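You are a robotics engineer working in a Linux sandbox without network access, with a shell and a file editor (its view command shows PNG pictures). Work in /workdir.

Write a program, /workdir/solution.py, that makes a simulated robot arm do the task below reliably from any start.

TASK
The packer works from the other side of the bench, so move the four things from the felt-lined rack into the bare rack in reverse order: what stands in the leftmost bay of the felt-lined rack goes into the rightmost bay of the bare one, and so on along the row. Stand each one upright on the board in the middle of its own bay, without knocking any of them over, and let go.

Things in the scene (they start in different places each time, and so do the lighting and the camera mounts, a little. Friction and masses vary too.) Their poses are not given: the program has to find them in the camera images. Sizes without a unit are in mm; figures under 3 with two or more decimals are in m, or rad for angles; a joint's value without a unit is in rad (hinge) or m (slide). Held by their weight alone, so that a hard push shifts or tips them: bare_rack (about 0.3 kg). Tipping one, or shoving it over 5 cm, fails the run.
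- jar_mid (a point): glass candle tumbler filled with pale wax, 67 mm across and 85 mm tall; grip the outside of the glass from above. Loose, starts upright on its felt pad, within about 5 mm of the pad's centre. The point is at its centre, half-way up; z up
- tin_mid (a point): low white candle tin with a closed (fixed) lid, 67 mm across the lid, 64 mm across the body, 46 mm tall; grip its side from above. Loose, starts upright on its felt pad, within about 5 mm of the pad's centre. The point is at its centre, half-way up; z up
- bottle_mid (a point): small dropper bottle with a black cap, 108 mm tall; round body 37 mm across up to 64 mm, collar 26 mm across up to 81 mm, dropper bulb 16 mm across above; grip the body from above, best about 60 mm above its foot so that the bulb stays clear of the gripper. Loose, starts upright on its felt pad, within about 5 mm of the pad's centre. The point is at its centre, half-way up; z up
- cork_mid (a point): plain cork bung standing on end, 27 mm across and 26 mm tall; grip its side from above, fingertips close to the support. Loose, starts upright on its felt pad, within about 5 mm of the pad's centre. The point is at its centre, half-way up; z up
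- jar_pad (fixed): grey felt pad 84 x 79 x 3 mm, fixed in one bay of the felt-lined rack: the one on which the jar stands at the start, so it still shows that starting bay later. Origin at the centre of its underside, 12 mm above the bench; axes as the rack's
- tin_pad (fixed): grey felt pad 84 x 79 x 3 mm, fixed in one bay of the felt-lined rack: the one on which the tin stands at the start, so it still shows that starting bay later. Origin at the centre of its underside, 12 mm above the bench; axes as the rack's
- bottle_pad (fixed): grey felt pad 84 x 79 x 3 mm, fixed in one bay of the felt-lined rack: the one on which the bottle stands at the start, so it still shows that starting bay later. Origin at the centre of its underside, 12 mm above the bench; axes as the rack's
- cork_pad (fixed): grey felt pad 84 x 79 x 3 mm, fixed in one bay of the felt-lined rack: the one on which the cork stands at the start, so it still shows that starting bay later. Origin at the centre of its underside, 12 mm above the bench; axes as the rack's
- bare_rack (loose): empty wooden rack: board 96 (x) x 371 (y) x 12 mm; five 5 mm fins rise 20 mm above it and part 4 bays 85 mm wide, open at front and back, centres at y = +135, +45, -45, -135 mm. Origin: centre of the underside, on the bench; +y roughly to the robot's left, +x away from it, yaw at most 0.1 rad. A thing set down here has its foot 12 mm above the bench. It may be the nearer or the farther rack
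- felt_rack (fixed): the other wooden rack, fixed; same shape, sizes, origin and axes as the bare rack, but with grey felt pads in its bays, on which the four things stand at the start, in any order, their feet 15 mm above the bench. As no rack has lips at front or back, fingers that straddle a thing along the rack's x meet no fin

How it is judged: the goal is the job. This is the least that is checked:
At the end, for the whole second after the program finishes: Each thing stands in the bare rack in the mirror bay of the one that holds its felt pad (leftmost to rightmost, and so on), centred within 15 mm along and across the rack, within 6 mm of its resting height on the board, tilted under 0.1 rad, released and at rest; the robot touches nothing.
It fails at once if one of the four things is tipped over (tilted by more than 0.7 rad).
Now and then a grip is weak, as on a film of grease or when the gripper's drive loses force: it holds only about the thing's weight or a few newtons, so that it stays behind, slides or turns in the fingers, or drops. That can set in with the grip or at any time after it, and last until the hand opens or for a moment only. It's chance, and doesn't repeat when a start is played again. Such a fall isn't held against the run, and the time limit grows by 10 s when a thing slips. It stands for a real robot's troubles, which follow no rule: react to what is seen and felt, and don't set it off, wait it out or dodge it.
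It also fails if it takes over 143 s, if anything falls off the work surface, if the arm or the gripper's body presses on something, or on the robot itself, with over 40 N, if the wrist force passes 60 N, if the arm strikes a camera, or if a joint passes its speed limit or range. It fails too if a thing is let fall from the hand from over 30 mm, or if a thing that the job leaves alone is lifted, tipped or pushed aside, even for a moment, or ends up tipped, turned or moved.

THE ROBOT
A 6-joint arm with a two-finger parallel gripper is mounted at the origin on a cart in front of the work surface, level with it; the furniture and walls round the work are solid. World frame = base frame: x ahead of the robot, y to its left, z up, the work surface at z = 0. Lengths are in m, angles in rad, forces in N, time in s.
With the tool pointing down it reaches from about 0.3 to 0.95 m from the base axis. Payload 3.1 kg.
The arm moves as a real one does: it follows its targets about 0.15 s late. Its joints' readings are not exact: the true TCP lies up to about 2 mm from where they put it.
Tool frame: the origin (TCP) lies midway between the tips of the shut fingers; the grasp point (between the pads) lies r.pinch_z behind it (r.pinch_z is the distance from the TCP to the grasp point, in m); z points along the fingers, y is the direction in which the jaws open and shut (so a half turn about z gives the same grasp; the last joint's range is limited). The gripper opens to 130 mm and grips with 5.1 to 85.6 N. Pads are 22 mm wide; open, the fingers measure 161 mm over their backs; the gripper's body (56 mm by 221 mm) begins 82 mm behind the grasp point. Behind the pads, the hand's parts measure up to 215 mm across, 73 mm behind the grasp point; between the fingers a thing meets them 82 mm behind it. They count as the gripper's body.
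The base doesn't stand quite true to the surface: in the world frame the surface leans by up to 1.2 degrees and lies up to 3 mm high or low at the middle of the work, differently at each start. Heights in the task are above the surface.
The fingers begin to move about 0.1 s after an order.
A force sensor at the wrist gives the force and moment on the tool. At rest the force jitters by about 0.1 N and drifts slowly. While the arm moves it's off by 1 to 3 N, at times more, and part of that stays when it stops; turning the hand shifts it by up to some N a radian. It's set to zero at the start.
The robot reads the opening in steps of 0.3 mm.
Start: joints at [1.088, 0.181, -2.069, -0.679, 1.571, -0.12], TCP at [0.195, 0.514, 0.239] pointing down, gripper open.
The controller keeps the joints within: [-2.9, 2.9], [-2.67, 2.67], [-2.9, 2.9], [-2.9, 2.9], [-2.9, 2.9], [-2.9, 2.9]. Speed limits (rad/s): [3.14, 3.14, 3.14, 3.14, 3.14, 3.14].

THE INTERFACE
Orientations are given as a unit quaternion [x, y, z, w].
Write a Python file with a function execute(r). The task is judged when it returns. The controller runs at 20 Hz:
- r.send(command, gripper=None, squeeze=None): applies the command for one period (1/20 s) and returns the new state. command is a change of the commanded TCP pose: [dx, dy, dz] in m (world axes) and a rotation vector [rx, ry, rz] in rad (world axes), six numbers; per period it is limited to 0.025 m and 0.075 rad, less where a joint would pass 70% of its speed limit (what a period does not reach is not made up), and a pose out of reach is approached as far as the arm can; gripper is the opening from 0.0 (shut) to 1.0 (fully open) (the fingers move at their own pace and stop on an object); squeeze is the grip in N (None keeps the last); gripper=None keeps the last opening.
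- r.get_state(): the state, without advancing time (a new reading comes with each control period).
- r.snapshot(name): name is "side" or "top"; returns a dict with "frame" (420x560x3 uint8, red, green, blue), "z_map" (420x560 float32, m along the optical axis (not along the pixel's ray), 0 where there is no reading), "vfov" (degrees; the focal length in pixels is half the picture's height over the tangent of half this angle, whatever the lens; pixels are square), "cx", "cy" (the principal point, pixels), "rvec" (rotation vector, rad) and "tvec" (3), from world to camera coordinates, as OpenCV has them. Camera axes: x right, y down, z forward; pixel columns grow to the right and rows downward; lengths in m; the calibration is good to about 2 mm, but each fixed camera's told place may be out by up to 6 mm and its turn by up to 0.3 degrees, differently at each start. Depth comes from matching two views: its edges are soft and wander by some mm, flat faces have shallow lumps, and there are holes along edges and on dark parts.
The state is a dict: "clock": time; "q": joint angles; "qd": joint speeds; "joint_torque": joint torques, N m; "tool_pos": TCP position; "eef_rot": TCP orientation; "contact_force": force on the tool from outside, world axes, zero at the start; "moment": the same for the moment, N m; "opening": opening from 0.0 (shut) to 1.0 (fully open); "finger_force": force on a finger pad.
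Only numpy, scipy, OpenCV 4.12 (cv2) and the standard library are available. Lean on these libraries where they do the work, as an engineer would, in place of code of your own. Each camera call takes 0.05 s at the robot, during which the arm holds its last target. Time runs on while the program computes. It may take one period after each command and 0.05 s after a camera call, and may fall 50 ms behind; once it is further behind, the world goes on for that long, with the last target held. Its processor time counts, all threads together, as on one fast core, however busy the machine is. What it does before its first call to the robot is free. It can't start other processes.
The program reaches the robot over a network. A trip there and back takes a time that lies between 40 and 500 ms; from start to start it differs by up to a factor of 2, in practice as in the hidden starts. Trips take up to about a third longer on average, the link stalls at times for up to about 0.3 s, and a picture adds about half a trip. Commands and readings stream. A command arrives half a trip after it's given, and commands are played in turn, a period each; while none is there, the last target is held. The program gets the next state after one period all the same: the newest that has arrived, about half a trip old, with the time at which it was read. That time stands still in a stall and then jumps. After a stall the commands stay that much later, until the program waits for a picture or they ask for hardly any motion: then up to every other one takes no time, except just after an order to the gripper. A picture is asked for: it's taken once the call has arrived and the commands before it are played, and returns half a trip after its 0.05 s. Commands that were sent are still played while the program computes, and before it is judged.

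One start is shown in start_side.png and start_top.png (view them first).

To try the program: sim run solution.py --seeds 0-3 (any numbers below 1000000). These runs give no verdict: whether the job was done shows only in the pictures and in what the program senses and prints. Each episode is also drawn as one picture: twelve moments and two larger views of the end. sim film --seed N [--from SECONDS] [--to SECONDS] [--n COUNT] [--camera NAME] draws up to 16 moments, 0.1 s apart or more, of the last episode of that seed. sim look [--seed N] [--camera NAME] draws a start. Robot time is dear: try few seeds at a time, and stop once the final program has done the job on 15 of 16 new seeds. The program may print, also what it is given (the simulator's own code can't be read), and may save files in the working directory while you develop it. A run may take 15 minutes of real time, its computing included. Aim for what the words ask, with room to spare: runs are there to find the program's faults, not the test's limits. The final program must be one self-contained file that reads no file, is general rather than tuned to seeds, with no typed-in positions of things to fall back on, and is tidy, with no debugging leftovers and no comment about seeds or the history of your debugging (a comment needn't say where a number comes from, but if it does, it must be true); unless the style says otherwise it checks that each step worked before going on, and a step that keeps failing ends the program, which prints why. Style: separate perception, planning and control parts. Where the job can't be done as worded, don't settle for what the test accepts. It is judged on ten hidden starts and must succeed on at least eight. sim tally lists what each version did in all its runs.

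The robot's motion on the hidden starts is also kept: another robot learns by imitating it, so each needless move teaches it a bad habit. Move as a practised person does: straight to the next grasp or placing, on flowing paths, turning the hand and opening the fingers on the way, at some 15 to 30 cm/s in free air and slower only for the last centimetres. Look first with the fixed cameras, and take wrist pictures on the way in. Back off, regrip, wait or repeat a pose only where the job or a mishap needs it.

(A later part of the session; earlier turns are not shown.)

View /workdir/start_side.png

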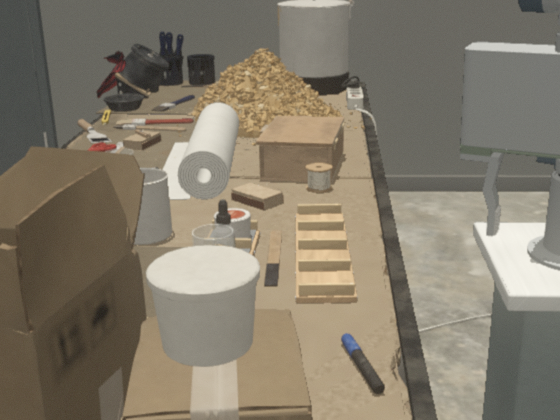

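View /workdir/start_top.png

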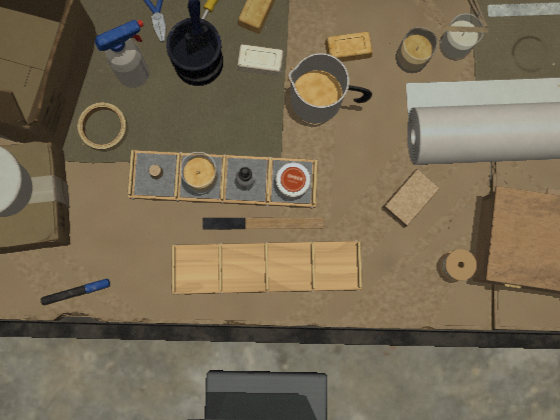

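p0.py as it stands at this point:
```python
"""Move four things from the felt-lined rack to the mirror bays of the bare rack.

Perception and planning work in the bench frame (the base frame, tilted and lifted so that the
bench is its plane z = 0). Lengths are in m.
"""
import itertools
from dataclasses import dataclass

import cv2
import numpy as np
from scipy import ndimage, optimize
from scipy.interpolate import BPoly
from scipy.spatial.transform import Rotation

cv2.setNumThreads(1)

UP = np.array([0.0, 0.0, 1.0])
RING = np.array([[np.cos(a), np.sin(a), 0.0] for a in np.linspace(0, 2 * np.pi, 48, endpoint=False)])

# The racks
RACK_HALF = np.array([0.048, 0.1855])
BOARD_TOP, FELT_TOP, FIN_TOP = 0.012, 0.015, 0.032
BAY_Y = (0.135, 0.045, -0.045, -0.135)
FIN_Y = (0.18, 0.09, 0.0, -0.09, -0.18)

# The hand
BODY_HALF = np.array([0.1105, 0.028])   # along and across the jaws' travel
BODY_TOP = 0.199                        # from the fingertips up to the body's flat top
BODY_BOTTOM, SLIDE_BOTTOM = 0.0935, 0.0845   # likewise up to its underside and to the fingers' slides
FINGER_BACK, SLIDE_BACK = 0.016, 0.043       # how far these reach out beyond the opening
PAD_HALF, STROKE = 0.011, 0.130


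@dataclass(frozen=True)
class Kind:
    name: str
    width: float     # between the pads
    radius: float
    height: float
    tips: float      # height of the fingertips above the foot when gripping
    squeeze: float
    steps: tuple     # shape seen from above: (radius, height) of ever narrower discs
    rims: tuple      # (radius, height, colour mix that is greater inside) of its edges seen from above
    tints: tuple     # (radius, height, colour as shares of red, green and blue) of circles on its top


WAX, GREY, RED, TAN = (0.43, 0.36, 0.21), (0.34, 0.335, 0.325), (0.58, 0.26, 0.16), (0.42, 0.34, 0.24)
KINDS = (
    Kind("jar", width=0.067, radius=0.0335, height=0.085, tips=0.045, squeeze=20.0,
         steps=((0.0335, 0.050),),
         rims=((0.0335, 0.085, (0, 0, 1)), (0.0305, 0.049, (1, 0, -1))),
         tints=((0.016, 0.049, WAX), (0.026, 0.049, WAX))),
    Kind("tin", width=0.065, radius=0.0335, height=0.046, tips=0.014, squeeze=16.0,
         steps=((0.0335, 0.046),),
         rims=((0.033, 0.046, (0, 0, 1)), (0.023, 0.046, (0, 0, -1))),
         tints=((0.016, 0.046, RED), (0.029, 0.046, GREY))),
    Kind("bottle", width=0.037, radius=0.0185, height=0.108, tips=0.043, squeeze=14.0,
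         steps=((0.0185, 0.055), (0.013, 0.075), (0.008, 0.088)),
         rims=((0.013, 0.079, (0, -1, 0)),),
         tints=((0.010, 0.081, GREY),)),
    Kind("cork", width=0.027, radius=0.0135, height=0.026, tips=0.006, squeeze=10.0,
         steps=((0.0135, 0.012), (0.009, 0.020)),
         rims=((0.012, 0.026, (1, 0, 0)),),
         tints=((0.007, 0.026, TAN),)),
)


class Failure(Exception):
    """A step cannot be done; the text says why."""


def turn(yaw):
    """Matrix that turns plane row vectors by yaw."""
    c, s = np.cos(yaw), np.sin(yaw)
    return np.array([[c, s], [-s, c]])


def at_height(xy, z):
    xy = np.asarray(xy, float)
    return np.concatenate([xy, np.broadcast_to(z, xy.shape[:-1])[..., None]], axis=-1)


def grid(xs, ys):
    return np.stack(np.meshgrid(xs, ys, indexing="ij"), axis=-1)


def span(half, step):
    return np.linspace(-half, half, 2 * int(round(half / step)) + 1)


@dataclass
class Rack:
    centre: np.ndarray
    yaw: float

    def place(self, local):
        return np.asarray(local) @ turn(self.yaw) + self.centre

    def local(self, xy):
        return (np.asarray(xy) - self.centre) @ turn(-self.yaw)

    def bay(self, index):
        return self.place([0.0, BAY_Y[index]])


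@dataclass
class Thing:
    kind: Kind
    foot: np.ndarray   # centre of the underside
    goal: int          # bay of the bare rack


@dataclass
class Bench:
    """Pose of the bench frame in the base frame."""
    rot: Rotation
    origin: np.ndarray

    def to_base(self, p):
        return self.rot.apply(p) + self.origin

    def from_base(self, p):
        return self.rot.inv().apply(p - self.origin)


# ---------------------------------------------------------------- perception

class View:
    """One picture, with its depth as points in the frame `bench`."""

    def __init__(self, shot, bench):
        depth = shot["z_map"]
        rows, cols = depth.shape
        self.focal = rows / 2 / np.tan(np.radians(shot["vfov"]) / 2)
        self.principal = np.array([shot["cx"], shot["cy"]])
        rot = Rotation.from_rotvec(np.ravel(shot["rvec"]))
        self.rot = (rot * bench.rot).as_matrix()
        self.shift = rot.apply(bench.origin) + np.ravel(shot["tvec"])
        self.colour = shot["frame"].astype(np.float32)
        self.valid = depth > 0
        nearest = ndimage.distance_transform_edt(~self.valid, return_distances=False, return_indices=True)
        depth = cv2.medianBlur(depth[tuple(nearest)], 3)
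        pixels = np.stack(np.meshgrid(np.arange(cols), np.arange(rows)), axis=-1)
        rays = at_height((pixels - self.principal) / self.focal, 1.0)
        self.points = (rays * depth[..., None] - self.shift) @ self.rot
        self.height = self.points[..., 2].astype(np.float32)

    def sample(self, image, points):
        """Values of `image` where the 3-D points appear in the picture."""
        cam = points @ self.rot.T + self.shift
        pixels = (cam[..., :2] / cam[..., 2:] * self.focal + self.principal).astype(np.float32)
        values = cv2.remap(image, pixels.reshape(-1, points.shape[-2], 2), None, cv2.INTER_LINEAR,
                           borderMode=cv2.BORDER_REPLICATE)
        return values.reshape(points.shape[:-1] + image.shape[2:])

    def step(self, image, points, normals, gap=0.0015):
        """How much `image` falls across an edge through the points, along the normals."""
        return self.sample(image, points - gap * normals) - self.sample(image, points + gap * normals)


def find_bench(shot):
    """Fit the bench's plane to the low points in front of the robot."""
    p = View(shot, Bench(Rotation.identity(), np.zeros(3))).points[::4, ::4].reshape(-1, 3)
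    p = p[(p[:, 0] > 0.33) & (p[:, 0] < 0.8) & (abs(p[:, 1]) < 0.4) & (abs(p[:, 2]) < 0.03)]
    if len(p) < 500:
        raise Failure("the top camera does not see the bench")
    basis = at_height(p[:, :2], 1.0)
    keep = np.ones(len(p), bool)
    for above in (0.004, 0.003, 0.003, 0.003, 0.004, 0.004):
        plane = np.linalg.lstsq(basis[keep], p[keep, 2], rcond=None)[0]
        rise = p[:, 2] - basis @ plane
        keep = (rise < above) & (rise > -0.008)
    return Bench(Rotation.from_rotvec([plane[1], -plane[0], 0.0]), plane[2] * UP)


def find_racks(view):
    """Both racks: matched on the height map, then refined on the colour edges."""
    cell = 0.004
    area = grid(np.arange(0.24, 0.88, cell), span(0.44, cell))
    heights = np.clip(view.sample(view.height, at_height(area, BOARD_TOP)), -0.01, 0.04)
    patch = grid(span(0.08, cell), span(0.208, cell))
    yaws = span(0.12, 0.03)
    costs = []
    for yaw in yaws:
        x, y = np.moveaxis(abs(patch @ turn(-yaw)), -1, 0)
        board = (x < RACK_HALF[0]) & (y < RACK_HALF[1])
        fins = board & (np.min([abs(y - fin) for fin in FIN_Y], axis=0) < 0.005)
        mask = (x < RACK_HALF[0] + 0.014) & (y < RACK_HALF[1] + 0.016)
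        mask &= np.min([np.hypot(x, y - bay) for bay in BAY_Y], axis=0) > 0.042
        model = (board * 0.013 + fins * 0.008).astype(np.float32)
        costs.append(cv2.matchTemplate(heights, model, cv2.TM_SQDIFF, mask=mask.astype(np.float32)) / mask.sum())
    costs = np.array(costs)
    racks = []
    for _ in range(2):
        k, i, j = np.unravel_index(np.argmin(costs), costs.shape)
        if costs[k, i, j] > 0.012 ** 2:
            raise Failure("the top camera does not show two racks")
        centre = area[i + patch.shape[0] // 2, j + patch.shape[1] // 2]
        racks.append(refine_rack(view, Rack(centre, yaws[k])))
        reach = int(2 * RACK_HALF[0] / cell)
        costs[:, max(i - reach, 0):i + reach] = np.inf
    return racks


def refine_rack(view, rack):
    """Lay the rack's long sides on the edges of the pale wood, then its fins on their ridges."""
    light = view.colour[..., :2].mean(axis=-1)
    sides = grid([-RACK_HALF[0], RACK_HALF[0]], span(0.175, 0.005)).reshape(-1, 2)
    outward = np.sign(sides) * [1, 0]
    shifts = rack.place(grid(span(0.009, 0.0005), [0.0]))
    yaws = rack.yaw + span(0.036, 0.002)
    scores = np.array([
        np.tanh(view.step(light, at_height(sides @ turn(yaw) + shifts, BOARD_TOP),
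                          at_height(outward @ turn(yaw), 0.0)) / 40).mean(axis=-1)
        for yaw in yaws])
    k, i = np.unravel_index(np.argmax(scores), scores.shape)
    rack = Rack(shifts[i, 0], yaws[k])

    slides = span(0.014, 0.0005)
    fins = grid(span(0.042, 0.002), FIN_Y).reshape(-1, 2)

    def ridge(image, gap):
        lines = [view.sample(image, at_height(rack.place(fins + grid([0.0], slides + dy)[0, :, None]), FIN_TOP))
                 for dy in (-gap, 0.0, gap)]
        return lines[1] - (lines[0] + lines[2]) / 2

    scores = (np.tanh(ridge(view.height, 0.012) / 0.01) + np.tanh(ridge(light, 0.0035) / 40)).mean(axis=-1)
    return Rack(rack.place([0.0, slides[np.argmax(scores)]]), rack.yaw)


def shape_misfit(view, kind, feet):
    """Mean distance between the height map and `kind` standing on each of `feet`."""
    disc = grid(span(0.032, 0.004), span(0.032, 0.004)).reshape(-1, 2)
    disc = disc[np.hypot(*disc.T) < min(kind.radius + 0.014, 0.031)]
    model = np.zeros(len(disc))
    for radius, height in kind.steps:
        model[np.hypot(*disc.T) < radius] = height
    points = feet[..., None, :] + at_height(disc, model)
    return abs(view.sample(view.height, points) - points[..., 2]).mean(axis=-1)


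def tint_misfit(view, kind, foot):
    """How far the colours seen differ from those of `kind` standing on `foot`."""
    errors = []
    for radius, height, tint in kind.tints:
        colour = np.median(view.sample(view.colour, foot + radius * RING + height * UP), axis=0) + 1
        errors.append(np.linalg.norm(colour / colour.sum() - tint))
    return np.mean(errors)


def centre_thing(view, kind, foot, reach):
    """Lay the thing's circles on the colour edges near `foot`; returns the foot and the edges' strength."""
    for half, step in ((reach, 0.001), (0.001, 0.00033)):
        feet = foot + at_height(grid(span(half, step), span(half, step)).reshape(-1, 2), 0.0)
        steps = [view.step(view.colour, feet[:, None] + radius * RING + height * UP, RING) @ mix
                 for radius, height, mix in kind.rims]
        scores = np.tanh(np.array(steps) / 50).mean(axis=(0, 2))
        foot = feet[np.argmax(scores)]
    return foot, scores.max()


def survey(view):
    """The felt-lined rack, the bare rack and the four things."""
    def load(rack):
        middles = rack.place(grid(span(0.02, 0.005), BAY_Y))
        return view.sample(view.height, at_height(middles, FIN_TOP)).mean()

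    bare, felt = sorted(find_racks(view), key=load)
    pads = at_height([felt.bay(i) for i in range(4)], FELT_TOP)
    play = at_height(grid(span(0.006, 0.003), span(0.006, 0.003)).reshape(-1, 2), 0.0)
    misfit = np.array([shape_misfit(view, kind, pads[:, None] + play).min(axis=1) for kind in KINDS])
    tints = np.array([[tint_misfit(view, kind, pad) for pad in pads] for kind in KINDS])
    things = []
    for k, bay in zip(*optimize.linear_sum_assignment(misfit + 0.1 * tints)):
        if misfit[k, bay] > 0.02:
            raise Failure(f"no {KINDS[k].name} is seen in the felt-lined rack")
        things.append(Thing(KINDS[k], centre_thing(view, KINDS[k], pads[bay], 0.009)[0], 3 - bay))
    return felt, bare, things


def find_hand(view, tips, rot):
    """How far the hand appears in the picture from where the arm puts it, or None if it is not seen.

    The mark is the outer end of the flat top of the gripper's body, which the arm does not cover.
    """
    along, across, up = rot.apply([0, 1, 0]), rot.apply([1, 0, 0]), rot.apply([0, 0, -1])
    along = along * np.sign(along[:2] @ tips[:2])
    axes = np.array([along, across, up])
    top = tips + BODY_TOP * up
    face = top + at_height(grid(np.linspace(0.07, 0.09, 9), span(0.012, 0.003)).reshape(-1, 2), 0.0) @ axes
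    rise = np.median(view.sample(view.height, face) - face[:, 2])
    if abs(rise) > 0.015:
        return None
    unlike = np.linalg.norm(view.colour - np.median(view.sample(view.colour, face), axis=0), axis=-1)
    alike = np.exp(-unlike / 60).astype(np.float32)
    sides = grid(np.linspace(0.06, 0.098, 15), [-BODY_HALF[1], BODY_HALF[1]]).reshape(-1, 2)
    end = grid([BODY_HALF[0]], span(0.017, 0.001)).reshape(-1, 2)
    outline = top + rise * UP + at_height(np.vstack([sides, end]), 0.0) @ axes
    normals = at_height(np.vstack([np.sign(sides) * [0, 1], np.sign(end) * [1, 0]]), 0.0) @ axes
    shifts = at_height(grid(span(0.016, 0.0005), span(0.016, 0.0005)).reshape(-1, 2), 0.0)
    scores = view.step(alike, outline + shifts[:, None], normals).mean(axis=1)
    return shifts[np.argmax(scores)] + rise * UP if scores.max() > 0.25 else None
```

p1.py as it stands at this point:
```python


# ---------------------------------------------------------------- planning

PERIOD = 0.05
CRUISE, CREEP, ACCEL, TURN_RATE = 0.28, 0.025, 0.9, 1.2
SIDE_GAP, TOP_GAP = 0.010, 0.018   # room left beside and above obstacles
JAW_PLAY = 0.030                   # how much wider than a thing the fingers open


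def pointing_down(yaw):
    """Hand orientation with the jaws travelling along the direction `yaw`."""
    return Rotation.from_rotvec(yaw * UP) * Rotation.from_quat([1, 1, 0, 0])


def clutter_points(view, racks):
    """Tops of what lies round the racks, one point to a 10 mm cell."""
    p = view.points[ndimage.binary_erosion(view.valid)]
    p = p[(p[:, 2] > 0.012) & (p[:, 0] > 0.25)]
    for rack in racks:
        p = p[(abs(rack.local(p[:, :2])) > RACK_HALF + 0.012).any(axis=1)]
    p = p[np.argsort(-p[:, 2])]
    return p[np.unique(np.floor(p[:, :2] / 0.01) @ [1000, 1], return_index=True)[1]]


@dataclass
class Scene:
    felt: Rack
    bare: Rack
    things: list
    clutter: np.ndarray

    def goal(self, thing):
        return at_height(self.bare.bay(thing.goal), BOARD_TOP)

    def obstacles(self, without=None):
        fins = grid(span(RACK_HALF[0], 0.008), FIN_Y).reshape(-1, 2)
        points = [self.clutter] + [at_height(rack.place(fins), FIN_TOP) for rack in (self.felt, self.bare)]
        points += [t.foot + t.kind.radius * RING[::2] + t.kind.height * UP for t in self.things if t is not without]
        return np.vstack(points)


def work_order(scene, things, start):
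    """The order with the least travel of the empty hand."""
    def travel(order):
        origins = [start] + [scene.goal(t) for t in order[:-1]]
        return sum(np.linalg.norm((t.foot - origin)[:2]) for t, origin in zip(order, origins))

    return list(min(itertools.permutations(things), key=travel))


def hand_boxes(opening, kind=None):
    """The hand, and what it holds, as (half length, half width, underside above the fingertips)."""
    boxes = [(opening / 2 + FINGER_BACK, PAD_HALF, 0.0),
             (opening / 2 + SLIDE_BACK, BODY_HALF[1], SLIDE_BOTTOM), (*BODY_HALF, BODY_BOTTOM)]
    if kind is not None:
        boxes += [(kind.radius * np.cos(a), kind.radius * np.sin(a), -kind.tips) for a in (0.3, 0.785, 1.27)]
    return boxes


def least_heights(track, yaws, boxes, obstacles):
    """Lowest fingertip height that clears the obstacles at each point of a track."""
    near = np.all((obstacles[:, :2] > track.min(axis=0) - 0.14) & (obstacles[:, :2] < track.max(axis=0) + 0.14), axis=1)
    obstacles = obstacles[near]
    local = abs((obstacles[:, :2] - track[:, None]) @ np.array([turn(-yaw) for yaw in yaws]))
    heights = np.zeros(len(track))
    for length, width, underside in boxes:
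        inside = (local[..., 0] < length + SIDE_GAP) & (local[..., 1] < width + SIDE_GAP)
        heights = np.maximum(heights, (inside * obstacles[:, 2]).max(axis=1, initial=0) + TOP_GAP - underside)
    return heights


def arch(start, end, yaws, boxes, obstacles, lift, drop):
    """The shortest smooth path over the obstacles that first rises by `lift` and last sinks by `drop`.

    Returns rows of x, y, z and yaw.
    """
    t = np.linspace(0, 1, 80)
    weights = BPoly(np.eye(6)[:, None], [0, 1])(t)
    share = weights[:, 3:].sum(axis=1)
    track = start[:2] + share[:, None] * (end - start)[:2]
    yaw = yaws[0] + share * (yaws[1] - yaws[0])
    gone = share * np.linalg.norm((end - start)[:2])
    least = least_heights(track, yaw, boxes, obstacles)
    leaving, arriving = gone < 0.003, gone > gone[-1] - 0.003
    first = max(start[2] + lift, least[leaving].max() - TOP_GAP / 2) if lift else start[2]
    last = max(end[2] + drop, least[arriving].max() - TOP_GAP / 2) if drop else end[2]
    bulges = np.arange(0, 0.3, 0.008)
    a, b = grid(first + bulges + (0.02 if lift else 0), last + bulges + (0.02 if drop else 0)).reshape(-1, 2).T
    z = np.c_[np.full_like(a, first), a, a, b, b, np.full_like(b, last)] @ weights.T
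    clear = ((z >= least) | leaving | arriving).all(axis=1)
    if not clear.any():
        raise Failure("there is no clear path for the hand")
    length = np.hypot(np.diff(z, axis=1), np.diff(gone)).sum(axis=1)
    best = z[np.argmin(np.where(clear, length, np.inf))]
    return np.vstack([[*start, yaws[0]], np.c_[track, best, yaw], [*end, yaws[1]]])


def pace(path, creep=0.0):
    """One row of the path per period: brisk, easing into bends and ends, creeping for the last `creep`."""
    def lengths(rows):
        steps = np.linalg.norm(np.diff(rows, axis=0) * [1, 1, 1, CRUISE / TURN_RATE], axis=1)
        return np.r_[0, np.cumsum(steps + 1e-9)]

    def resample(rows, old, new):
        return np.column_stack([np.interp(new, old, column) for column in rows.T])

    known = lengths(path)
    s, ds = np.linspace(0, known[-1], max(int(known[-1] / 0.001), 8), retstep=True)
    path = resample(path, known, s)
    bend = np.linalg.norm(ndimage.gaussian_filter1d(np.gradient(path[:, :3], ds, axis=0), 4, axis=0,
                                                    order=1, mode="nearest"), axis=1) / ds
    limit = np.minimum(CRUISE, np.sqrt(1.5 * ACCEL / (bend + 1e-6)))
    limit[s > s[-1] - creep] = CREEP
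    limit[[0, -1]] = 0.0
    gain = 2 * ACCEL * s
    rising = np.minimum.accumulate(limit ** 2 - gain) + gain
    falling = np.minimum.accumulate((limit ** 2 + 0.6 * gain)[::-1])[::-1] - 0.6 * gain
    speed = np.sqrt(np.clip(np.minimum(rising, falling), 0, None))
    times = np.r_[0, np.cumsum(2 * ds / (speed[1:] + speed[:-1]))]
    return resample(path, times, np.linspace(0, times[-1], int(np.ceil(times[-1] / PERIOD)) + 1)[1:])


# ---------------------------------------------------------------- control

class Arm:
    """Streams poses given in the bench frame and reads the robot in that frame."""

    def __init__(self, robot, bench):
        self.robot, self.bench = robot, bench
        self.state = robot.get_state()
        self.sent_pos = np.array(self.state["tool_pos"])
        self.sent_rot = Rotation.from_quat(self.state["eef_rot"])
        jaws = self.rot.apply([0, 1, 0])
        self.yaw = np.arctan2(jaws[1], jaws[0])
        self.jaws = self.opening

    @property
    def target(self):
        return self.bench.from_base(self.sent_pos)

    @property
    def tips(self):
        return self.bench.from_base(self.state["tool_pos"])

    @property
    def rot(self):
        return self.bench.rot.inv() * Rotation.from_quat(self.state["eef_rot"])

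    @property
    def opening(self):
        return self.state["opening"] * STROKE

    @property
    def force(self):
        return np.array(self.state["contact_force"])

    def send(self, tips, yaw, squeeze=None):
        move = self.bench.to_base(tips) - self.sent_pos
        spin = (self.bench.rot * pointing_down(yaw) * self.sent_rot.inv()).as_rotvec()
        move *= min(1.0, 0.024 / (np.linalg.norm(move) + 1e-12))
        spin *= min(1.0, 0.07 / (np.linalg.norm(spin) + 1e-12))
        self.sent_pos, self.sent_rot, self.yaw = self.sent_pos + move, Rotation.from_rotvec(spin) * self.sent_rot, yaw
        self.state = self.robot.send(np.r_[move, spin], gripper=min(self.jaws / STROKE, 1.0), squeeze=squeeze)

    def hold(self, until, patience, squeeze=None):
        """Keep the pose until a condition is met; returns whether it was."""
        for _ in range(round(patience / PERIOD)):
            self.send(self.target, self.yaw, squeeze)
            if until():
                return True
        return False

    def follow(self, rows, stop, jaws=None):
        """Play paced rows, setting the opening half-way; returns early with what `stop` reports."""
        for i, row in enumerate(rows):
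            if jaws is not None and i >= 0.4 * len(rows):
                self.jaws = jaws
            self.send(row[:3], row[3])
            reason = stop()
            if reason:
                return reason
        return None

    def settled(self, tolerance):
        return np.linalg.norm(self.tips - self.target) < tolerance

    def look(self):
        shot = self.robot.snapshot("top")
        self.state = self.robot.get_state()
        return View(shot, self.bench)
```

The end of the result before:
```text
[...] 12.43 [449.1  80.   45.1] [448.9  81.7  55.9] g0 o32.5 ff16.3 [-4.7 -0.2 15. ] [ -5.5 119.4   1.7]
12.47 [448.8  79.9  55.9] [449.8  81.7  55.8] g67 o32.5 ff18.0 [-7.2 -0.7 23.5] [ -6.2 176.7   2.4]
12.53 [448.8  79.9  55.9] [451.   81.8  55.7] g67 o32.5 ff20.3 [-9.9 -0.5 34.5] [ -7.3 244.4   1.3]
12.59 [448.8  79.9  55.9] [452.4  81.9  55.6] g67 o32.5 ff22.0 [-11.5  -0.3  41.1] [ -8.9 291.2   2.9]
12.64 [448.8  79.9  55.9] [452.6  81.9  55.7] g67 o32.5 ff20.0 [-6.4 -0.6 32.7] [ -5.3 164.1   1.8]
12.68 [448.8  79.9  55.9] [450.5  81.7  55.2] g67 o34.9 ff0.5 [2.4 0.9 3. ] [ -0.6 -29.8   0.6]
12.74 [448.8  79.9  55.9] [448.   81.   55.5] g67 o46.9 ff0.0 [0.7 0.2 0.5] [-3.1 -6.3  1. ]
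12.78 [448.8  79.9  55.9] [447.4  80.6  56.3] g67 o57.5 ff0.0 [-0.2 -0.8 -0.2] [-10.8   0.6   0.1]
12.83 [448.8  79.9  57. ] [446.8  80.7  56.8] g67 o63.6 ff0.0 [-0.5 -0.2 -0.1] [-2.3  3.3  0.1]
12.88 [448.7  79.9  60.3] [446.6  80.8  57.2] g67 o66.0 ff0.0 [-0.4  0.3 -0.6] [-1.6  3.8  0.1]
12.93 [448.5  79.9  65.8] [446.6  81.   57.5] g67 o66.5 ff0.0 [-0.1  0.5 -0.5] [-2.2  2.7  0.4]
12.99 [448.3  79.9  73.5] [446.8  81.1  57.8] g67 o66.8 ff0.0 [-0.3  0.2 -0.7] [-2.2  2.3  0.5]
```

```bash
cd /workdir; python3 - <<'E'
s=open('p0.py').read()
s=s.replace("squeeze=20.0","squeeze=12.0").replace("squeeze=10.0","squeeze=7.0").replace("squeeze=16.0","squeeze=10.0").replace("squeeze=14.0","squeeze=8.0")
s=s.replace('''@dataclass
class Thing:''','''@dataclass(eq=False)
class Thing:''')
s=s.replace('''    def bay(self, index):''','''    def covers(self, xy, margin=0.0):
        return (abs(self.local(xy)) < RACK_HALF + margin).all(axis=-1)

    def bay(self, index):''')
s+='''

def recognise(view, kind, foot, reach):
    """The foot of `kind` if it is seen standing within `reach` of `foot`, else None."""
    feet = foot + at_height(grid(span(reach, 0.002), span(reach, 0.002)).reshape(-1, 2), 0.0)
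    foot, edges = centre_thing(view, kind, feet[np.argmin(shape_misfit(view, kind, feet))], 0.006)
    shape, tint = shape_misfit(view, kind, foot[None])[0], tint_misfit(view, kind, foot)
    print("   rec", kind.name, foot.round(4), round(edges, 2), round(shape, 4), round(tint, 3))
    return foot if shape < 0.004 + 0.2 * kind.height and tint < 0.1 else None


def empty_heights(view, things):
    """The view's height map as it would be without the things."""
    heights = view.height.copy()
    for thing in things:
        heights[np.linalg.norm(view.points[..., :2] - thing.foot[:2], axis=-1) < thing.kind.radius + 0.008] = FELT_TOP
    return heights


def find_stray(view, empty, known):
    """Points of the largest new lump that is neither the arm nor one of the `known` things."""
    new = cv2.GaussianBlur(view.height - empty, (0, 0), 1.0) > 0.009
    new &= ~ndimage.binary_dilation(view.height > 0.135, iterations=6) & (view.height > 0.008) & (empty < 0.06)
    for thing in known:
        new &= np.linalg.norm(view.points[..., :2] - thing.foot[:2], axis=-1) > thing.kind.radius + 0.012
    labels, count = ndimage.label(ndimage.binary_opening(new, np.ones((4, 4))))
    if count == 0:
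        return None
    return view.points[labels == 1 + np.argmax(np.bincount(labels.ravel())[1:])]
'''
open('p0.py','w').write(s)
s=open('p1.py').read()
s=s.replace("p = p[(abs(rack.local(p[:, :2])) > RACK_HALF + 0.012).any(axis=1)]","p = p[~rack.covers(p[:, :2], 0.016)]")
s=s.replace("CRUISE, CREEP, ACCEL, TURN_RATE = 0.28, 0.025, 0.9, 1.2","CRUISE, CREEP, ACCEL, TURN_RATE = 0.28, 0.01, 0.9, 1.2")
s=s.replace('''    def obstacles(''','''    def support(self, xy):
        return FELT_TOP if self.felt.covers(xy) else BOARD_TOP if self.bare.covers(xy) else 0.0

    def lookout(self, xy, racks):
        """The nearer place beside the racks at which the arm does not hide them from the top camera."""
        ys = [rack.centre[1] for rack in racks]
        places = [[min(rack.centre[0] for rack in racks) - 0.02, y] for y in (max(ys) + 0.23, min(ys) - 0.23)]
        return at_height(min(places, key=lambda place: np.linalg.norm(place - xy)), 0.16)

    def obstacles(''')
s=s.replace('''        origins = [start] + [scene.goal(t) for t in order[:-1]]
        return sum(np.linalg.norm((t.foot - origin)[:2]) for t, origin in zip(order, origins))
''','''        origins = [start] + [scene.goal(t) for t in order]
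        ends = [t.foot for t in order] + [scene.lookout(origins[-1][:2], [scene.bare])]
        return np.linalg.norm(np.subtract(ends, origins)[:, :2], axis=1).sum()
''')
a=s.index('    def settled');b=s.index('    def look(self')
s=s[:a]+'''    def settle(self, tolerance):
        """Wait until the arm has caught up with its target."""
        self.hold(lambda: np.linalg.norm(self.tips - self.target) < tolerance, 1.0)

    def come_to_rest(self):
        """Wait until the arm is still, and take its reading as the pose that was commanded."""
        self.hold(lambda: np.linalg.norm(self.tips - self.target) < 0.008 and np.abs(self.state["qd"]).max() < 0.02, 1.0)

'''+s[b:]
open('p1.py','w').write(s)
E
cat > p2.py <<'E'


class Mishap(Exception):
    """A step went wrong in a way that a fresh look and another try may mend."""


class Job:
    """Carries the things over one by one, checking each step, and mends what goes wrong."""

    TRIES = 4   # for each thing

    def __init__(self, robot):
        shot = robot.snapshot("top")
        bench = find_bench(shot)
        view = View(shot, bench)
        felt, bare, things = survey(view)
        self.scene = Scene(felt, bare, things, clutter_points(view, (felt, bare)))
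        self.empty = empty_heights(view, things)
        self.arm = Arm(robot, bench)
        self.registered = False

    def run(self):
        tries = dict.fromkeys(self.scene.things, 0)
        todo = self.scene.things
        while todo:
            racks = [self.scene.bare]
            try:
                for thing in work_order(self.scene, todo, self.arm.target):
                    tries[thing] += 1
                    if tries[thing] > self.TRIES:
                        raise Failure(f"the {thing.kind.name} is not in its bay after {self.TRIES} tries")
                    self.reach(thing)
                    self.grip(thing)
                    self.carry(thing)
                    self.release(thing.kind)
            except Mishap as mishap:
                print(f"Looking again: {mishap}.")
                self.release(thing.kind)
                racks.append(self.scene.felt)
            todo = self.inspect(racks)

    def bump_watch(self):
        start = self.arm.force
        return lambda: "the hand met something" if np.linalg.norm(self.arm.force - start) > 12 else None

    def travel(self, path, jaws=None):
        """Move the empty hand along a path."""
        trouble = self.arm.follow(pace(path), self.bump_watch(), jaws)
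        if trouble:
            self.arm.send(self.arm.tips, self.arm.yaw)
            raise Mishap(trouble)

    def register(self):
        """Take out the camera's error by finding the hand in its picture."""
        arm = self.arm
        arm.come_to_rest()
        offset = find_hand(arm.look(), arm.tips, arm.rot)
        if offset is None:
            raise Failure("the top camera does not show the hand where the arm has it")
        print('off', offset, arm.tips - arm.target)
        arm.sent_pos = np.array(arm.state["tool_pos"])
        arm.correction = offset
        self.registered = True

    def reach(self, thing):
        arm, scene, kind = self.arm, self.scene, thing.kind
        grasp = thing.foot + kind.tips * UP
        jaws = kind.width + JAW_PLAY
        yaw = (scene.bare if scene.bare.covers(thing.foot[:2], 0.02) else scene.felt).yaw
        boxes = hand_boxes(max(jaws, arm.jaws))
        if self.registered:
            self.travel(arch(arm.target, grasp, (arm.yaw, yaw), boxes, scene.obstacles(), 0.01, 0.01), jaws)
        else:
            hover = thing.foot + (kind.height + 0.025) * UP
            self.travel(arch(arm.target, hover, (arm.yaw, yaw), boxes, scene.obstacles(), 0, 0.001), jaws)
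            self.register()
            self.travel(np.array([[*arm.target, yaw], [*(hover - 0.018 * UP), yaw], [*grasp, yaw]]))

    def grip(self, thing):
        arm, kind = self.arm, thing.kind
        arm.settle(0.012)
        arm.jaws = 0.0
        arm.hold(lambda: arm.state["finger_force"] > 0.6 * kind.squeeze or arm.opening < 0.005, 1.2, kind.squeeze)
        print(kind.name, round(arm.state['clock'], 2), 'grip', round(arm.opening, 4), round(arm.state['finger_force'], 1), (1000 * (arm.tips - arm.target)).round(1), arm.force.round(1))
        if abs(arm.opening - kind.width) > 0.007:
            raise Mishap(f"the fingers closed to {1000 * arm.opening:.0f} mm on the {kind.name}")

    def carry(self, thing):
        """Lift the thing, bring it over its bay and lower it until it is felt to stand."""
        arm, scene, kind = self.arm, self.scene, thing.kind
        goal = scene.goal(thing)
        lowest = goal + (kind.tips - 0.006) * UP
        path = arch(arm.target, lowest, (arm.yaw, scene.bare.yaw), hand_boxes(kind.width, kind),
                    scene.obstacles(without=thing), max(kind.height - kind.tips, 0.025), 0.033)
        width, forces, bump = arm.opening, [], self.bump_watch()

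        def watch():
            forces.append(arm.force[2])
            if arm.opening < width - 0.006:
                return f"the {kind.name} slipped"
            over_bay = np.linalg.norm((arm.tips - goal)[:2]) < 0.008 and len(forces) > 12
            if over_bay and forces[-1] - np.median(forces[-12:-3]) > 3.5:
                return "down"
            return bump()

        outcome = arm.follow(pace(path, creep=0.008), watch) or arm.hold(watch, 0.5)
        print('  place', round(arm.state['clock'], 2), outcome, (1000 * (arm.tips - lowest - .006 * UP)).round(1), (1000*(arm.target[2]-lowest[2]-.006)).round(1), arm.force.round(1), round(arm.opening, 4))
        if outcome != "down":
            raise Mishap(outcome or f"the {kind.name} was not felt to touch the board")
        arm.send(np.r_[arm.target[:2], arm.tips[2]], arm.yaw)
        thing.foot = goal

    def release(self, kind):
        arm = self.arm
        arm.jaws = max(arm.jaws, kind.width + JAW_PLAY)
        if not arm.hold(lambda: arm.opening > kind.width + 0.008, 1.5):
            raise Failure("the fingers do not open")

    def inspect(self, racks):
        """Step aside, find every thing afresh, and return those that are not in their bays."""
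        arm, scene = self.arm, self.scene
        lookout = scene.lookout(arm.target[:2], racks)
        self.travel(arch(arm.target, lookout, (arm.yaw, arm.yaw), hand_boxes(arm.jaws), scene.obstacles(), 0.01, 0))
        arm.settle(0.02)
        view = arm.look()
        scene.bare = refine_rack(view, scene.bare)
        feet = {t: recognise(view, t.kind, t.foot, 0.012) for t in scene.things}
        known = [t for t in scene.things if feet[t] is not None]
        for thing in known:
            thing.foot = feet[thing]
        for thing in [t for t in scene.things if t not in known]:
            lump = find_stray(view, self.empty, known)
            if lump is None:
                raise Failure(f"the {thing.kind.name} is nowhere to be seen")
            xy = np.median(lump[:, :2], axis=0)
            foot = recognise(view, thing.kind, at_height(xy, scene.support(xy)), 0.014)
            if foot is None:
                raise Failure(f"the {thing.kind.name} has fallen over")
            thing.foot = foot
            known.append(thing)
        print('errors', [(t.kind.name, (1000 * (scene.bare.local(t.foot[:2]) - [0, BAY_Y[t.goal]])).round(1).tolist()) for t in scene.things])
        return [t for t in scene.things if np.abs(scene.bare.local(t.foot[:2]) - [0, BAY_Y[t.goal]]).max() > 0.010]


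def execute(r):
    try:
        Job(r).run()
    except (Failure, Mishap) as reason:
        print(f"Stopped: {reason}.")
    else:
        print("Done: all four things stand in their bays.")
E
python3 - <<'E'
s=open('/workdir/p1.py').read()
s=s.replace("        self.robot, self.bench = robot, bench\n","        self.robot, self.bench = robot, bench\n        self.correction = np.zeros(3)   # where the camera sees a point, less where the arm has it\n")
s=s.replace("from_base(self.sent_pos)","from_base(self.sent_pos) + self.correction").replace('from_base(self.state["tool_pos"])','from_base(self.state["tool_pos"]) + self.correction').replace("to_base(tips) - self","to_base(tips - self.correction) - self")
s=s.replace('''returns whether it was."""''','''returns what the condition reported."""''').replace('''            if until():
                return True
        return False''','''            outcome = until()
            if outcome:
                return outcome
        return None''')
open('/workdir/p1.py','w').write(s)
E
cat p0.py p1.py p2.py harness.py > dev.py; sim run dev.py --seeds 4-11
```

```text
seed 4: ran (29.27 s, 0.36 s of it while the program computed)
  peaks (forces smoothed over 0.04 s; joint_speed as a share of its limit): {'wrist_N': 14.56, 'joint_speed': 0.28}
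  printed:
    off [-0.006      -0.0025     -0.00013255] [ 7.97748493e-04 -5.89367792e-05  2.84488138e-03]
    jar 4.46 grip 0.066 13.5 [0.3 0.5 0.2] [ 1.8 -0.3 -1.5]
      place 5.17 the jar slipped [176.9 231.4  40.5] 70.9 [-3.5 -1.5  5.4] 0.0563
    Looking again: the jar slipped.
       rec jar [0.6316 0.1688 0.015 ] 0.61 0.0039 0.044
       rec tin [0.6193 0.0784 0.015 ] 0.85 0.0057 0.023
       rec bottle [ 0.6231 -0.1016  0.015 ] 0.8 0.0185 0.016
       rec cork [ 0.6247 -0.0112  0.015 ] 0.67 0.0047 0.047
    errors [('jar', [190.4, 228.1]), ('tin', [176.9, 48.0]), ('bottle', [178.1, -312.1]), ('cork', [181.0, -131.8])]
    jar 9.83 grip 0.066 12.0 [ 0.9 -0.9  0.8] [ 1.1 -1.5  1.3]
      place 12.04 down [1.5 1.3 3.4] -1.1 [-0.3 -1.2 11.2] 0.0657
    cork 14.58 grip 0.0237 7.4 [ 0.3 -0.8  0.7] [ 1.3 -0.4  0.4]
      place 16.58 down [0.2 1.5 1. ] -2.5 [-0.4 -1.3  4.7] 0.0235
    tin 18.94 grip 0.066 12.0 [ 0.4 -0.9  0.5] [-2.  -1.   3.8]
      place 20.74 down [0.6 1.  1.1] -2.0 [-0.9 -0.5  4.9] 0.066
    bottle 23.38 grip 0.0343 7.5 [0.3 0.2 0.5] [ 0.5 -0.7  0.7]
      place 26.08 down [0.6 2.  0.5] -3.0 [-0.6 -1.   9.1] 0.0343
       rec jar [ 0.4458 -0.0573  0.012 ] 0.57 0.0024 0.04
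       rec tin [0.4448 0.0313 0.012 ] 0.88 0.0051 0.023
       rec bottle [0.4433 0.2077 0.012 ] 0.89 0.0144 0.018
       rec cork [0.4449 0.123  0.012 ] 0.2 0.0046 0.048
    errors [('jar', [1.4, 4.6]), ('tin', [1.7, 3.3]), ('bottle', [2.7, -0.4]), ('cork', [3.1, 5.0])]
    Done: all four things stand in their bays.
    /workdir/runs/1799222497.425.pkl
seed 5: ran (9.13 s, 0.35 s of it while the program computed)
  peaks (forces smoothed over 0.04 s; joint_speed as a share of its limit): {'wrist_N': 4.43, 'joint_speed': 0.22}
  printed:
    off [-0.0005     -0.003      -0.00285325] [0.00040436 0.00192713 0.00057457]
    bottle 4.62 grip 0.0325 7.6 [ 0.9 -1.8  0.5] [-1.  -0.6  0.8]
      place 5.86 the bottle slipped [102.3 145.1  69. ] 60.8 [ 0.3 -1.   1.2] 0.0249
    Looking again: the bottle slipped.
       rec jar [ 0.6019 -0.0961  0.015 ] 0.58 0.0028 0.034
       rec tin [ 0.6098 -0.0122  0.015 ] 0.86 0.005 0.029
       rec bottle [0.6078 0.1626 0.015 ] 0.04 0.0259 0.003
       rec cork [0.6078 0.0817 0.015 ] 0.63 0.0021 0.039
       rec bottle [ 0.5108 -0.0834  0.    ] 0.21 0.0284 0.052
    Stopped: the bottle has fallen over.
    /workdir/runs/1799222442.844.pkl
seed 6: ran (26.18 s, 0.39 s of it while the program computed)
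  peaks (forces smoothed over 0.04 s; joint_speed as a share of its limit): {'wrist_N': 18.65, 'joint_speed': 0.32}
  printed:
    Looking again: the hand met something.
       rec jar [0.6243 0.1394 0.015 ] 0.14 0.0043 0.036
       rec tin [ 0.6176 -0.0453  0.015 ] 0.77 0.0057 0.024
       rec bottle [0.6106 0.0461 0.015 ] 0.73 0.0137 0.027
       rec cork [0.6131 0.2287 0.015 ] 0.6 0.004 0.045
    errors [('jar', [179.5, 110.2]), ('tin', [161.7, -253.8]), ('bottle', [160.2, -72.2]), ('cork', [173.6, 290.0])]
    off [ 0.0005     -0.003      -0.00107414] [0.00099483 0.00421445 0.00479691]
    cork 5.65 grip 0.0237 7.0 [ 1.2 -2.3  0.3] [-1.2  0.4  0.7]
      place 8.09 down [ 1.1 -3.5  1.7] -1.6 [-3.6  0.9  6. ] 0.0237
    bottle 10.64 grip 0.0352 11.0 [ 0.9 -1.7  0.5] [-1.9 -0.   0.8]
      place 12.65 down [ 1.8 -2.4  2.1] -2.5 [-3.  -0.2  8.8] 0.0349
    jar 15.54 grip 0.066 12.0 [ 0.8 -2.1  0.1] [-2.1 -0.1  2.4]
      place 17.55 down [ 1.2 -3.1  1.8] -2.5 [-3.4  0.8  6.8] 0.066
    tin 20.34 grip 0.0663 10.0 [ 1.3 -3.1  0.6] [-1.8  0.   3.4]
      place 22.83 down [ 0.  -0.9  4.8] -2.1 [-3.8 -0.6  8.6] 0.066
       rec jar [0.4544 0.0147 0.012 ] 0.45 0.0017 0.032
       rec tin [0.4416 0.2007 0.012 ] 0.82 0.0036 0.013
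       rec bottle [0.4483 0.1078 0.012 ] 0.75 0.0123 0.053
       rec cork [ 0.4598 -0.0742  0.012 ] 0.18 0.0034 0.045
    errors [('jar', [2.1, -3.7]), ('tin', [1.6, 2.8]), ('bottle', [2.2, -0.3]), ('cork', [1.7, -2.7])]
    Done: all four things stand in their bays.
    /workdir/runs/1799222473.339.pkl
seed 7: ran (23.81 s, 0.3 s of it while the program computed)
  peaks (forces smoothed over 0.04 s; joint_speed as a share of its limit): {'wrist_N': 20.99, 'joint_speed': 0.37}
  printed:
    off [ 0.001      -0.0015     -0.00149906] [-0.00182381  0.00403531  0.00067685]
    tin 4.3 grip 0.0663 10.0 [ 1.5 -3.   0.3] [-1.3  0.3  0.6]
      place 6.65 down [ 1.8 -3.4  3.7] -1.0 [-3.4  1.  12.4] 0.0663
    jar 9.15 grip 0.0665 12.0 [ 1.4 -3.3  0.7] [-0.5  0.   1.5]
      place 10.9 down [ 1.1 -3.   2.7] -1.1 [-5.8 -1.1 11.3] 0.0665
    cork 13.65 grip 0.0235 7.0 [ 1.4 -3.   0.3] [-0.6  0.1  0.8]
      place 15.5 down [ 1.6 -2.5  3.1] -2.0 [-4.   2.   8.2] 0.0235
    bottle 18.2 grip 0.0343 8.0 [ 1.3 -3.4  0.6] [-1.3  0.4  1.9]
      place 20.65 down [ 1.4 -2.8  1.9] -1.5 [-3.4 -0.5  6.1] 0.0343
       rec jar [0.4516 0.1165 0.012 ] 0.55 0.0022 0.015
       rec tin [ 0.4635 -0.0641  0.012 ] 0.85 0.0026 0.024
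       rec bottle [0.4453 0.2053 0.012 ] 0.82 0.0135 0.016
       rec cork [0.4599 0.0254 0.012 ] -0.0 0.0041 0.038
    errors [('jar', [3.0, 0.5]), ('tin', [3.0, -0.5]), ('bottle', [2.6, -0.5]), ('cork', [5.3, -1.0])]
    Done: all four things stand in their bays.
    /workdir/runs/1799222464.791.pkl
seed 8: ran (25.08 s, 0.29 s of it while the program computed)
  peaks (forces smoothed over 0.04 s; joint_speed as a share of its limit): {'wrist_N': 21.12, 'joint_speed': 0.32}
  printed:
    off [ 0.       -0.0045    0.001385] [0.0023998  0.00179284 0.00264859]
    cork 4.34 grip 0.0237 7.0 [0.3 0.  0.1] [ 1.5 -0.2 -0.1]
      place 7.05 down [ 1.2 -0.   1.7] -2.0 [-0.6  1.7 10.2] 0.0235
    tin 9.79 grip 0.066 10.0 [ 0.5 -1.5  0.7] [ 1.  -1.   1.5]
      place 11.69 down [0.8 0.9 1.9] -3.1 [-0.9 -0.3 10.1] 0.066
    jar 14.53 grip 0.0663 12.0 [ 0.7 -1.4  0.4] [ 1.3 -0.5  1. ]
      place 16.69 down [0.7 0.8 2. ] -2.0 [0.4 0.5 4.9] 0.0663
    bottle 19.34 grip 0.0352 7.9 [ 0.5 -0.4  0.6] [ 0.9 -0.2  1.6]
      place 21.7 down [1.1 0.1 1.5] -3.5 [-1.  -0.5  8.1] 0.0352
       rec jar [ 0.4436 -0.0959  0.012 ] 0.44 0.0026 0.024
       rec tin [ 0.4392 -0.0046  0.012 ] 0.88 0.0044 0.032
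       rec bottle [0.4357 0.0819 0.012 ] 0.79 0.0161 0.036
       rec cork [ 0.4487 -0.1875  0.012 ] 0.21 0.0038 0.033
    errors [('jar', [-0.1, 2.0]), ('tin', [0.0, 3.3]), ('bottle', [0.9, -0.0]), ('cork', [0.4, 0.2])]
    Done: all four things stand in their bays.
    /workdir/runs/1799222491.532.pkl
seed 9: ran (24.12 s, 0.31 s of it while the program computed)
  peaks (forces smoothed over 0.04 s; joint_speed as a share of its limit): {'wrist_N': 16.39, 'joint_speed': 0.28}
  printed:
    off [ 0.006      -0.0015      0.00446005] [0.00169923 0.00145048 0.00254709]
    jar 4.26 grip 0.0663 12.0 [0.1 1.5 0.5] [-0.   0.8  0.2]
      place 7.12 down [ 0.1 -1.1  2.3] -1.5 [0.  0.5 0.8] 0.0663
    cork 9.82 grip 0.0237 7.0 [ 0.7 -0.   0.7] [-0.4  0.6  0.6]
      place 11.53 down [0.8 0.3 2.3] -1.5 [-2.1  0.4  7.1] 0.0237
    bottle 14.22 grip 0.0349 7.4 [ 0.4 -0.2  0.5] [ 0.8  1.  -0.8]
      place 16.52 down [0.3 0.2 2.2] -1.6 [-2.8  1.6  4.4] 0.0349
    tin 19.12 grip 0.066 10.0 [ 0.3 -0.1  0.7] [-0.1  0.4  0.6]
      place 21.02 down [1.  1.4 2.5] -1.5 [-0.8  0.5  8.3] 0.066
       rec jar [ 0.4717 -0.1771  0.012 ] 0.48 0.0033 0.023
       rec tin [0.4518 0.0937 0.012 ] 0.89 0.0037 0.021
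       rec bottle [ 0.4651 -0.0844  0.012 ] 0.82 0.0122 0.016
       rec cork [0.4613 0.0044 0.012 ] 0.16 0.0041 0.042
    errors [('jar', [1.0, -0.1]), ('tin', [2.8, 1.4]), ('bottle', [1.9, 2.9]), ('cork', [5.1, 1.6])]
    Done: all four things stand in their bays.
    /workdir/runs/1799222508.826.pkl
seed 10: ran (30.7 s, 0.39 s of it while the program computed)
  peaks (forces smoothed over 0.04 s; joint_speed as a share of its limit): {'wrist_N': 22.36, 'joint_speed': 0.37}
  printed:
    off [ 0.         -0.001       0.00074293] [0.00059877 0.0012137  0.00058234]
    tin 4.53 grip 0.066 10.0 [ 0.9 -1.5  0.5] [-2.  -1.5  1.2]
      place 7.23 down [ 1.3 -1.8  4.3] -2.5 [-4.9  1.5 13.8] 0.066
    cork 10.28 grip 0.0237 7.0 [ 0.5 -1.2  0.5] [-0.3 -0.9  0.9]
      place 12.33 down [ 1.7 -1.2  1.9] -4.1 [-3.4 -1.1 12.4] 0.0237
    bottle 15.33 grip 0.0352 8.0 [ 0.6 -1.   0.5] [ 0.3 -0.9  0.5]
      place 15.72 the bottle slipped [175.2 141.1  12.3] 61.0 [-0.9 -0.8  1. ] 0.0284
    Looking again: the bottle slipped.
       rec jar [ 0.6428 -0.0911  0.015 ] 0.53 0.0042 0.015
       rec tin [ 0.443  -0.1438  0.012 ] 0.89 0.0033 0.019
       rec bottle [0.6182 0.0881 0.015 ] 0.71 0.0162 0.029
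       rec cork [0.4472 0.0348 0.012 ] 0.06 0.0056 0.037
    errors [('jar', [199.6, -212.4]), ('tin', [0.6, 1.7]), ('bottle', [172.1, 146.3]), ('cork', [2.0, 0.4])]
    bottle 20.32 grip 0.0352 7.9 [ 0.8 -0.7  0.6] [ 0.5 -0.7  0.5]
      place 22.37 down [ 0.8 -2.9  3.3] -1.1 [-2.7 -0.1 10.3] 0.0352
    jar 24.97 grip 0.0663 12.0 [ 0.7 -1.   0.8] [-0.8 -0.3  1.4]
      place 27.37 down [ 1.4 -0.5  1.3] -3.5 [-2.5 -0.7  9.5] 0.0663
       rec jar [0.4494 0.1255 0.012 ] 0.47 0.0026 0.015
       rec tin [ 0.443  -0.1442  0.012 ] 0.89 0.0033 0.017
       rec bottle [ 0.4441 -0.0562  0.012 ] 0.8 0.0123 0.065
       rec cork [0.4472 0.0348 0.012 ] 0.06 0.0029 0.038
    errors [('jar', [2.7, 1.0]), ('tin', [0.6, 1.3]), ('bottle', [0.3, -0.7]), ('cork', [2.0, 0.4])]
    Done: all four things stand in their bays.
    /workdir/runs/1799222542.871.pkl
seed 11: ran (25.54 s, 0.28 s of it while the program computed)
  peaks (forces smoothed over 0.04 s; joint_speed as a share of its limit): {'wrist_N': 17.83, 'joint_speed': 0.31}
  printed:
    off [-0.0085     -0.003       0.00281882] [-0.00119186  0.00130909  0.00071796]
    bottle 4.77 grip 0.0343 7.5 [ 0.4 -0.1  0.1] [0.8 0.1 0.2]
      place 7.33 down [ 0.9 -0.4  1.6] -2.6 [-1.1  0.4  5.6] 0.0343
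    jar 10.27 grip 0.0663 11.4 [ 0.5 -0.4  0.4] [-4.   0.   4.8]
      place 12.12 down [ 0.6 -0.4  1.7] -2.0 [-0.2  0.3  4.4] 0.0663
    cork 14.57 grip 0.0235 7.1 [ 0.4 -0.6  0.6] [ 0.2 -0.5  1.1]
      place 16.48 down [0.8 0.2 1.5] -3.0 [-2.2 -0.1  6. ] 0.0235
    tin 19.32 grip 0.066 10.0 [ 0.8 -1.4  0.3] [-1.2 -0.5  2. ]
      place 22.43 down [1.4 0.  2.1] -2.5 [-0.1  0.9  8.2] 0.066
       rec jar [ 0.4411 -0.0497  0.012 ] 0.52 0.0022 0.015
       rec tin [ 0.4257 -0.2257  0.012 ] 0.84 0.003 0.014
       rec bottle [ 0.4331 -0.1377  0.012 ] 0.86 0.0116 0.016
       rec cork [0.4509 0.0403 0.012 ] 0.1 0.003 0.043
    errors [('jar', [2.6, 0.6]), ('tin', [2.3, 3.9]), ('bottle', [2.2, 2.2]), ('cork', [4.6, 1.1])]
    Done: all four things stand in their bays.
    /workdir/runs/1799222534.846.pkl
seed 4 drawn, picture: /workdir/pics/film_24_4.png
seed 5 drawn, picture: /workdir/pics/film_24_5.png
seed 6 drawn, picture: /workdir/pics/film_24_6.png
seed 7 drawn, picture: /workdir/pics/film_24_7.png
seed 8 drawn, picture: /workdir/pics/film_24_8.png
seed 9 drawn, picture: /workdir/pics/film_24_9.png
seed 10 drawn, picture: /workdir/pics/film_24_10.png
seed 11 drawn, picture: /workdir/pics/film_24_11.png
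8 run
```

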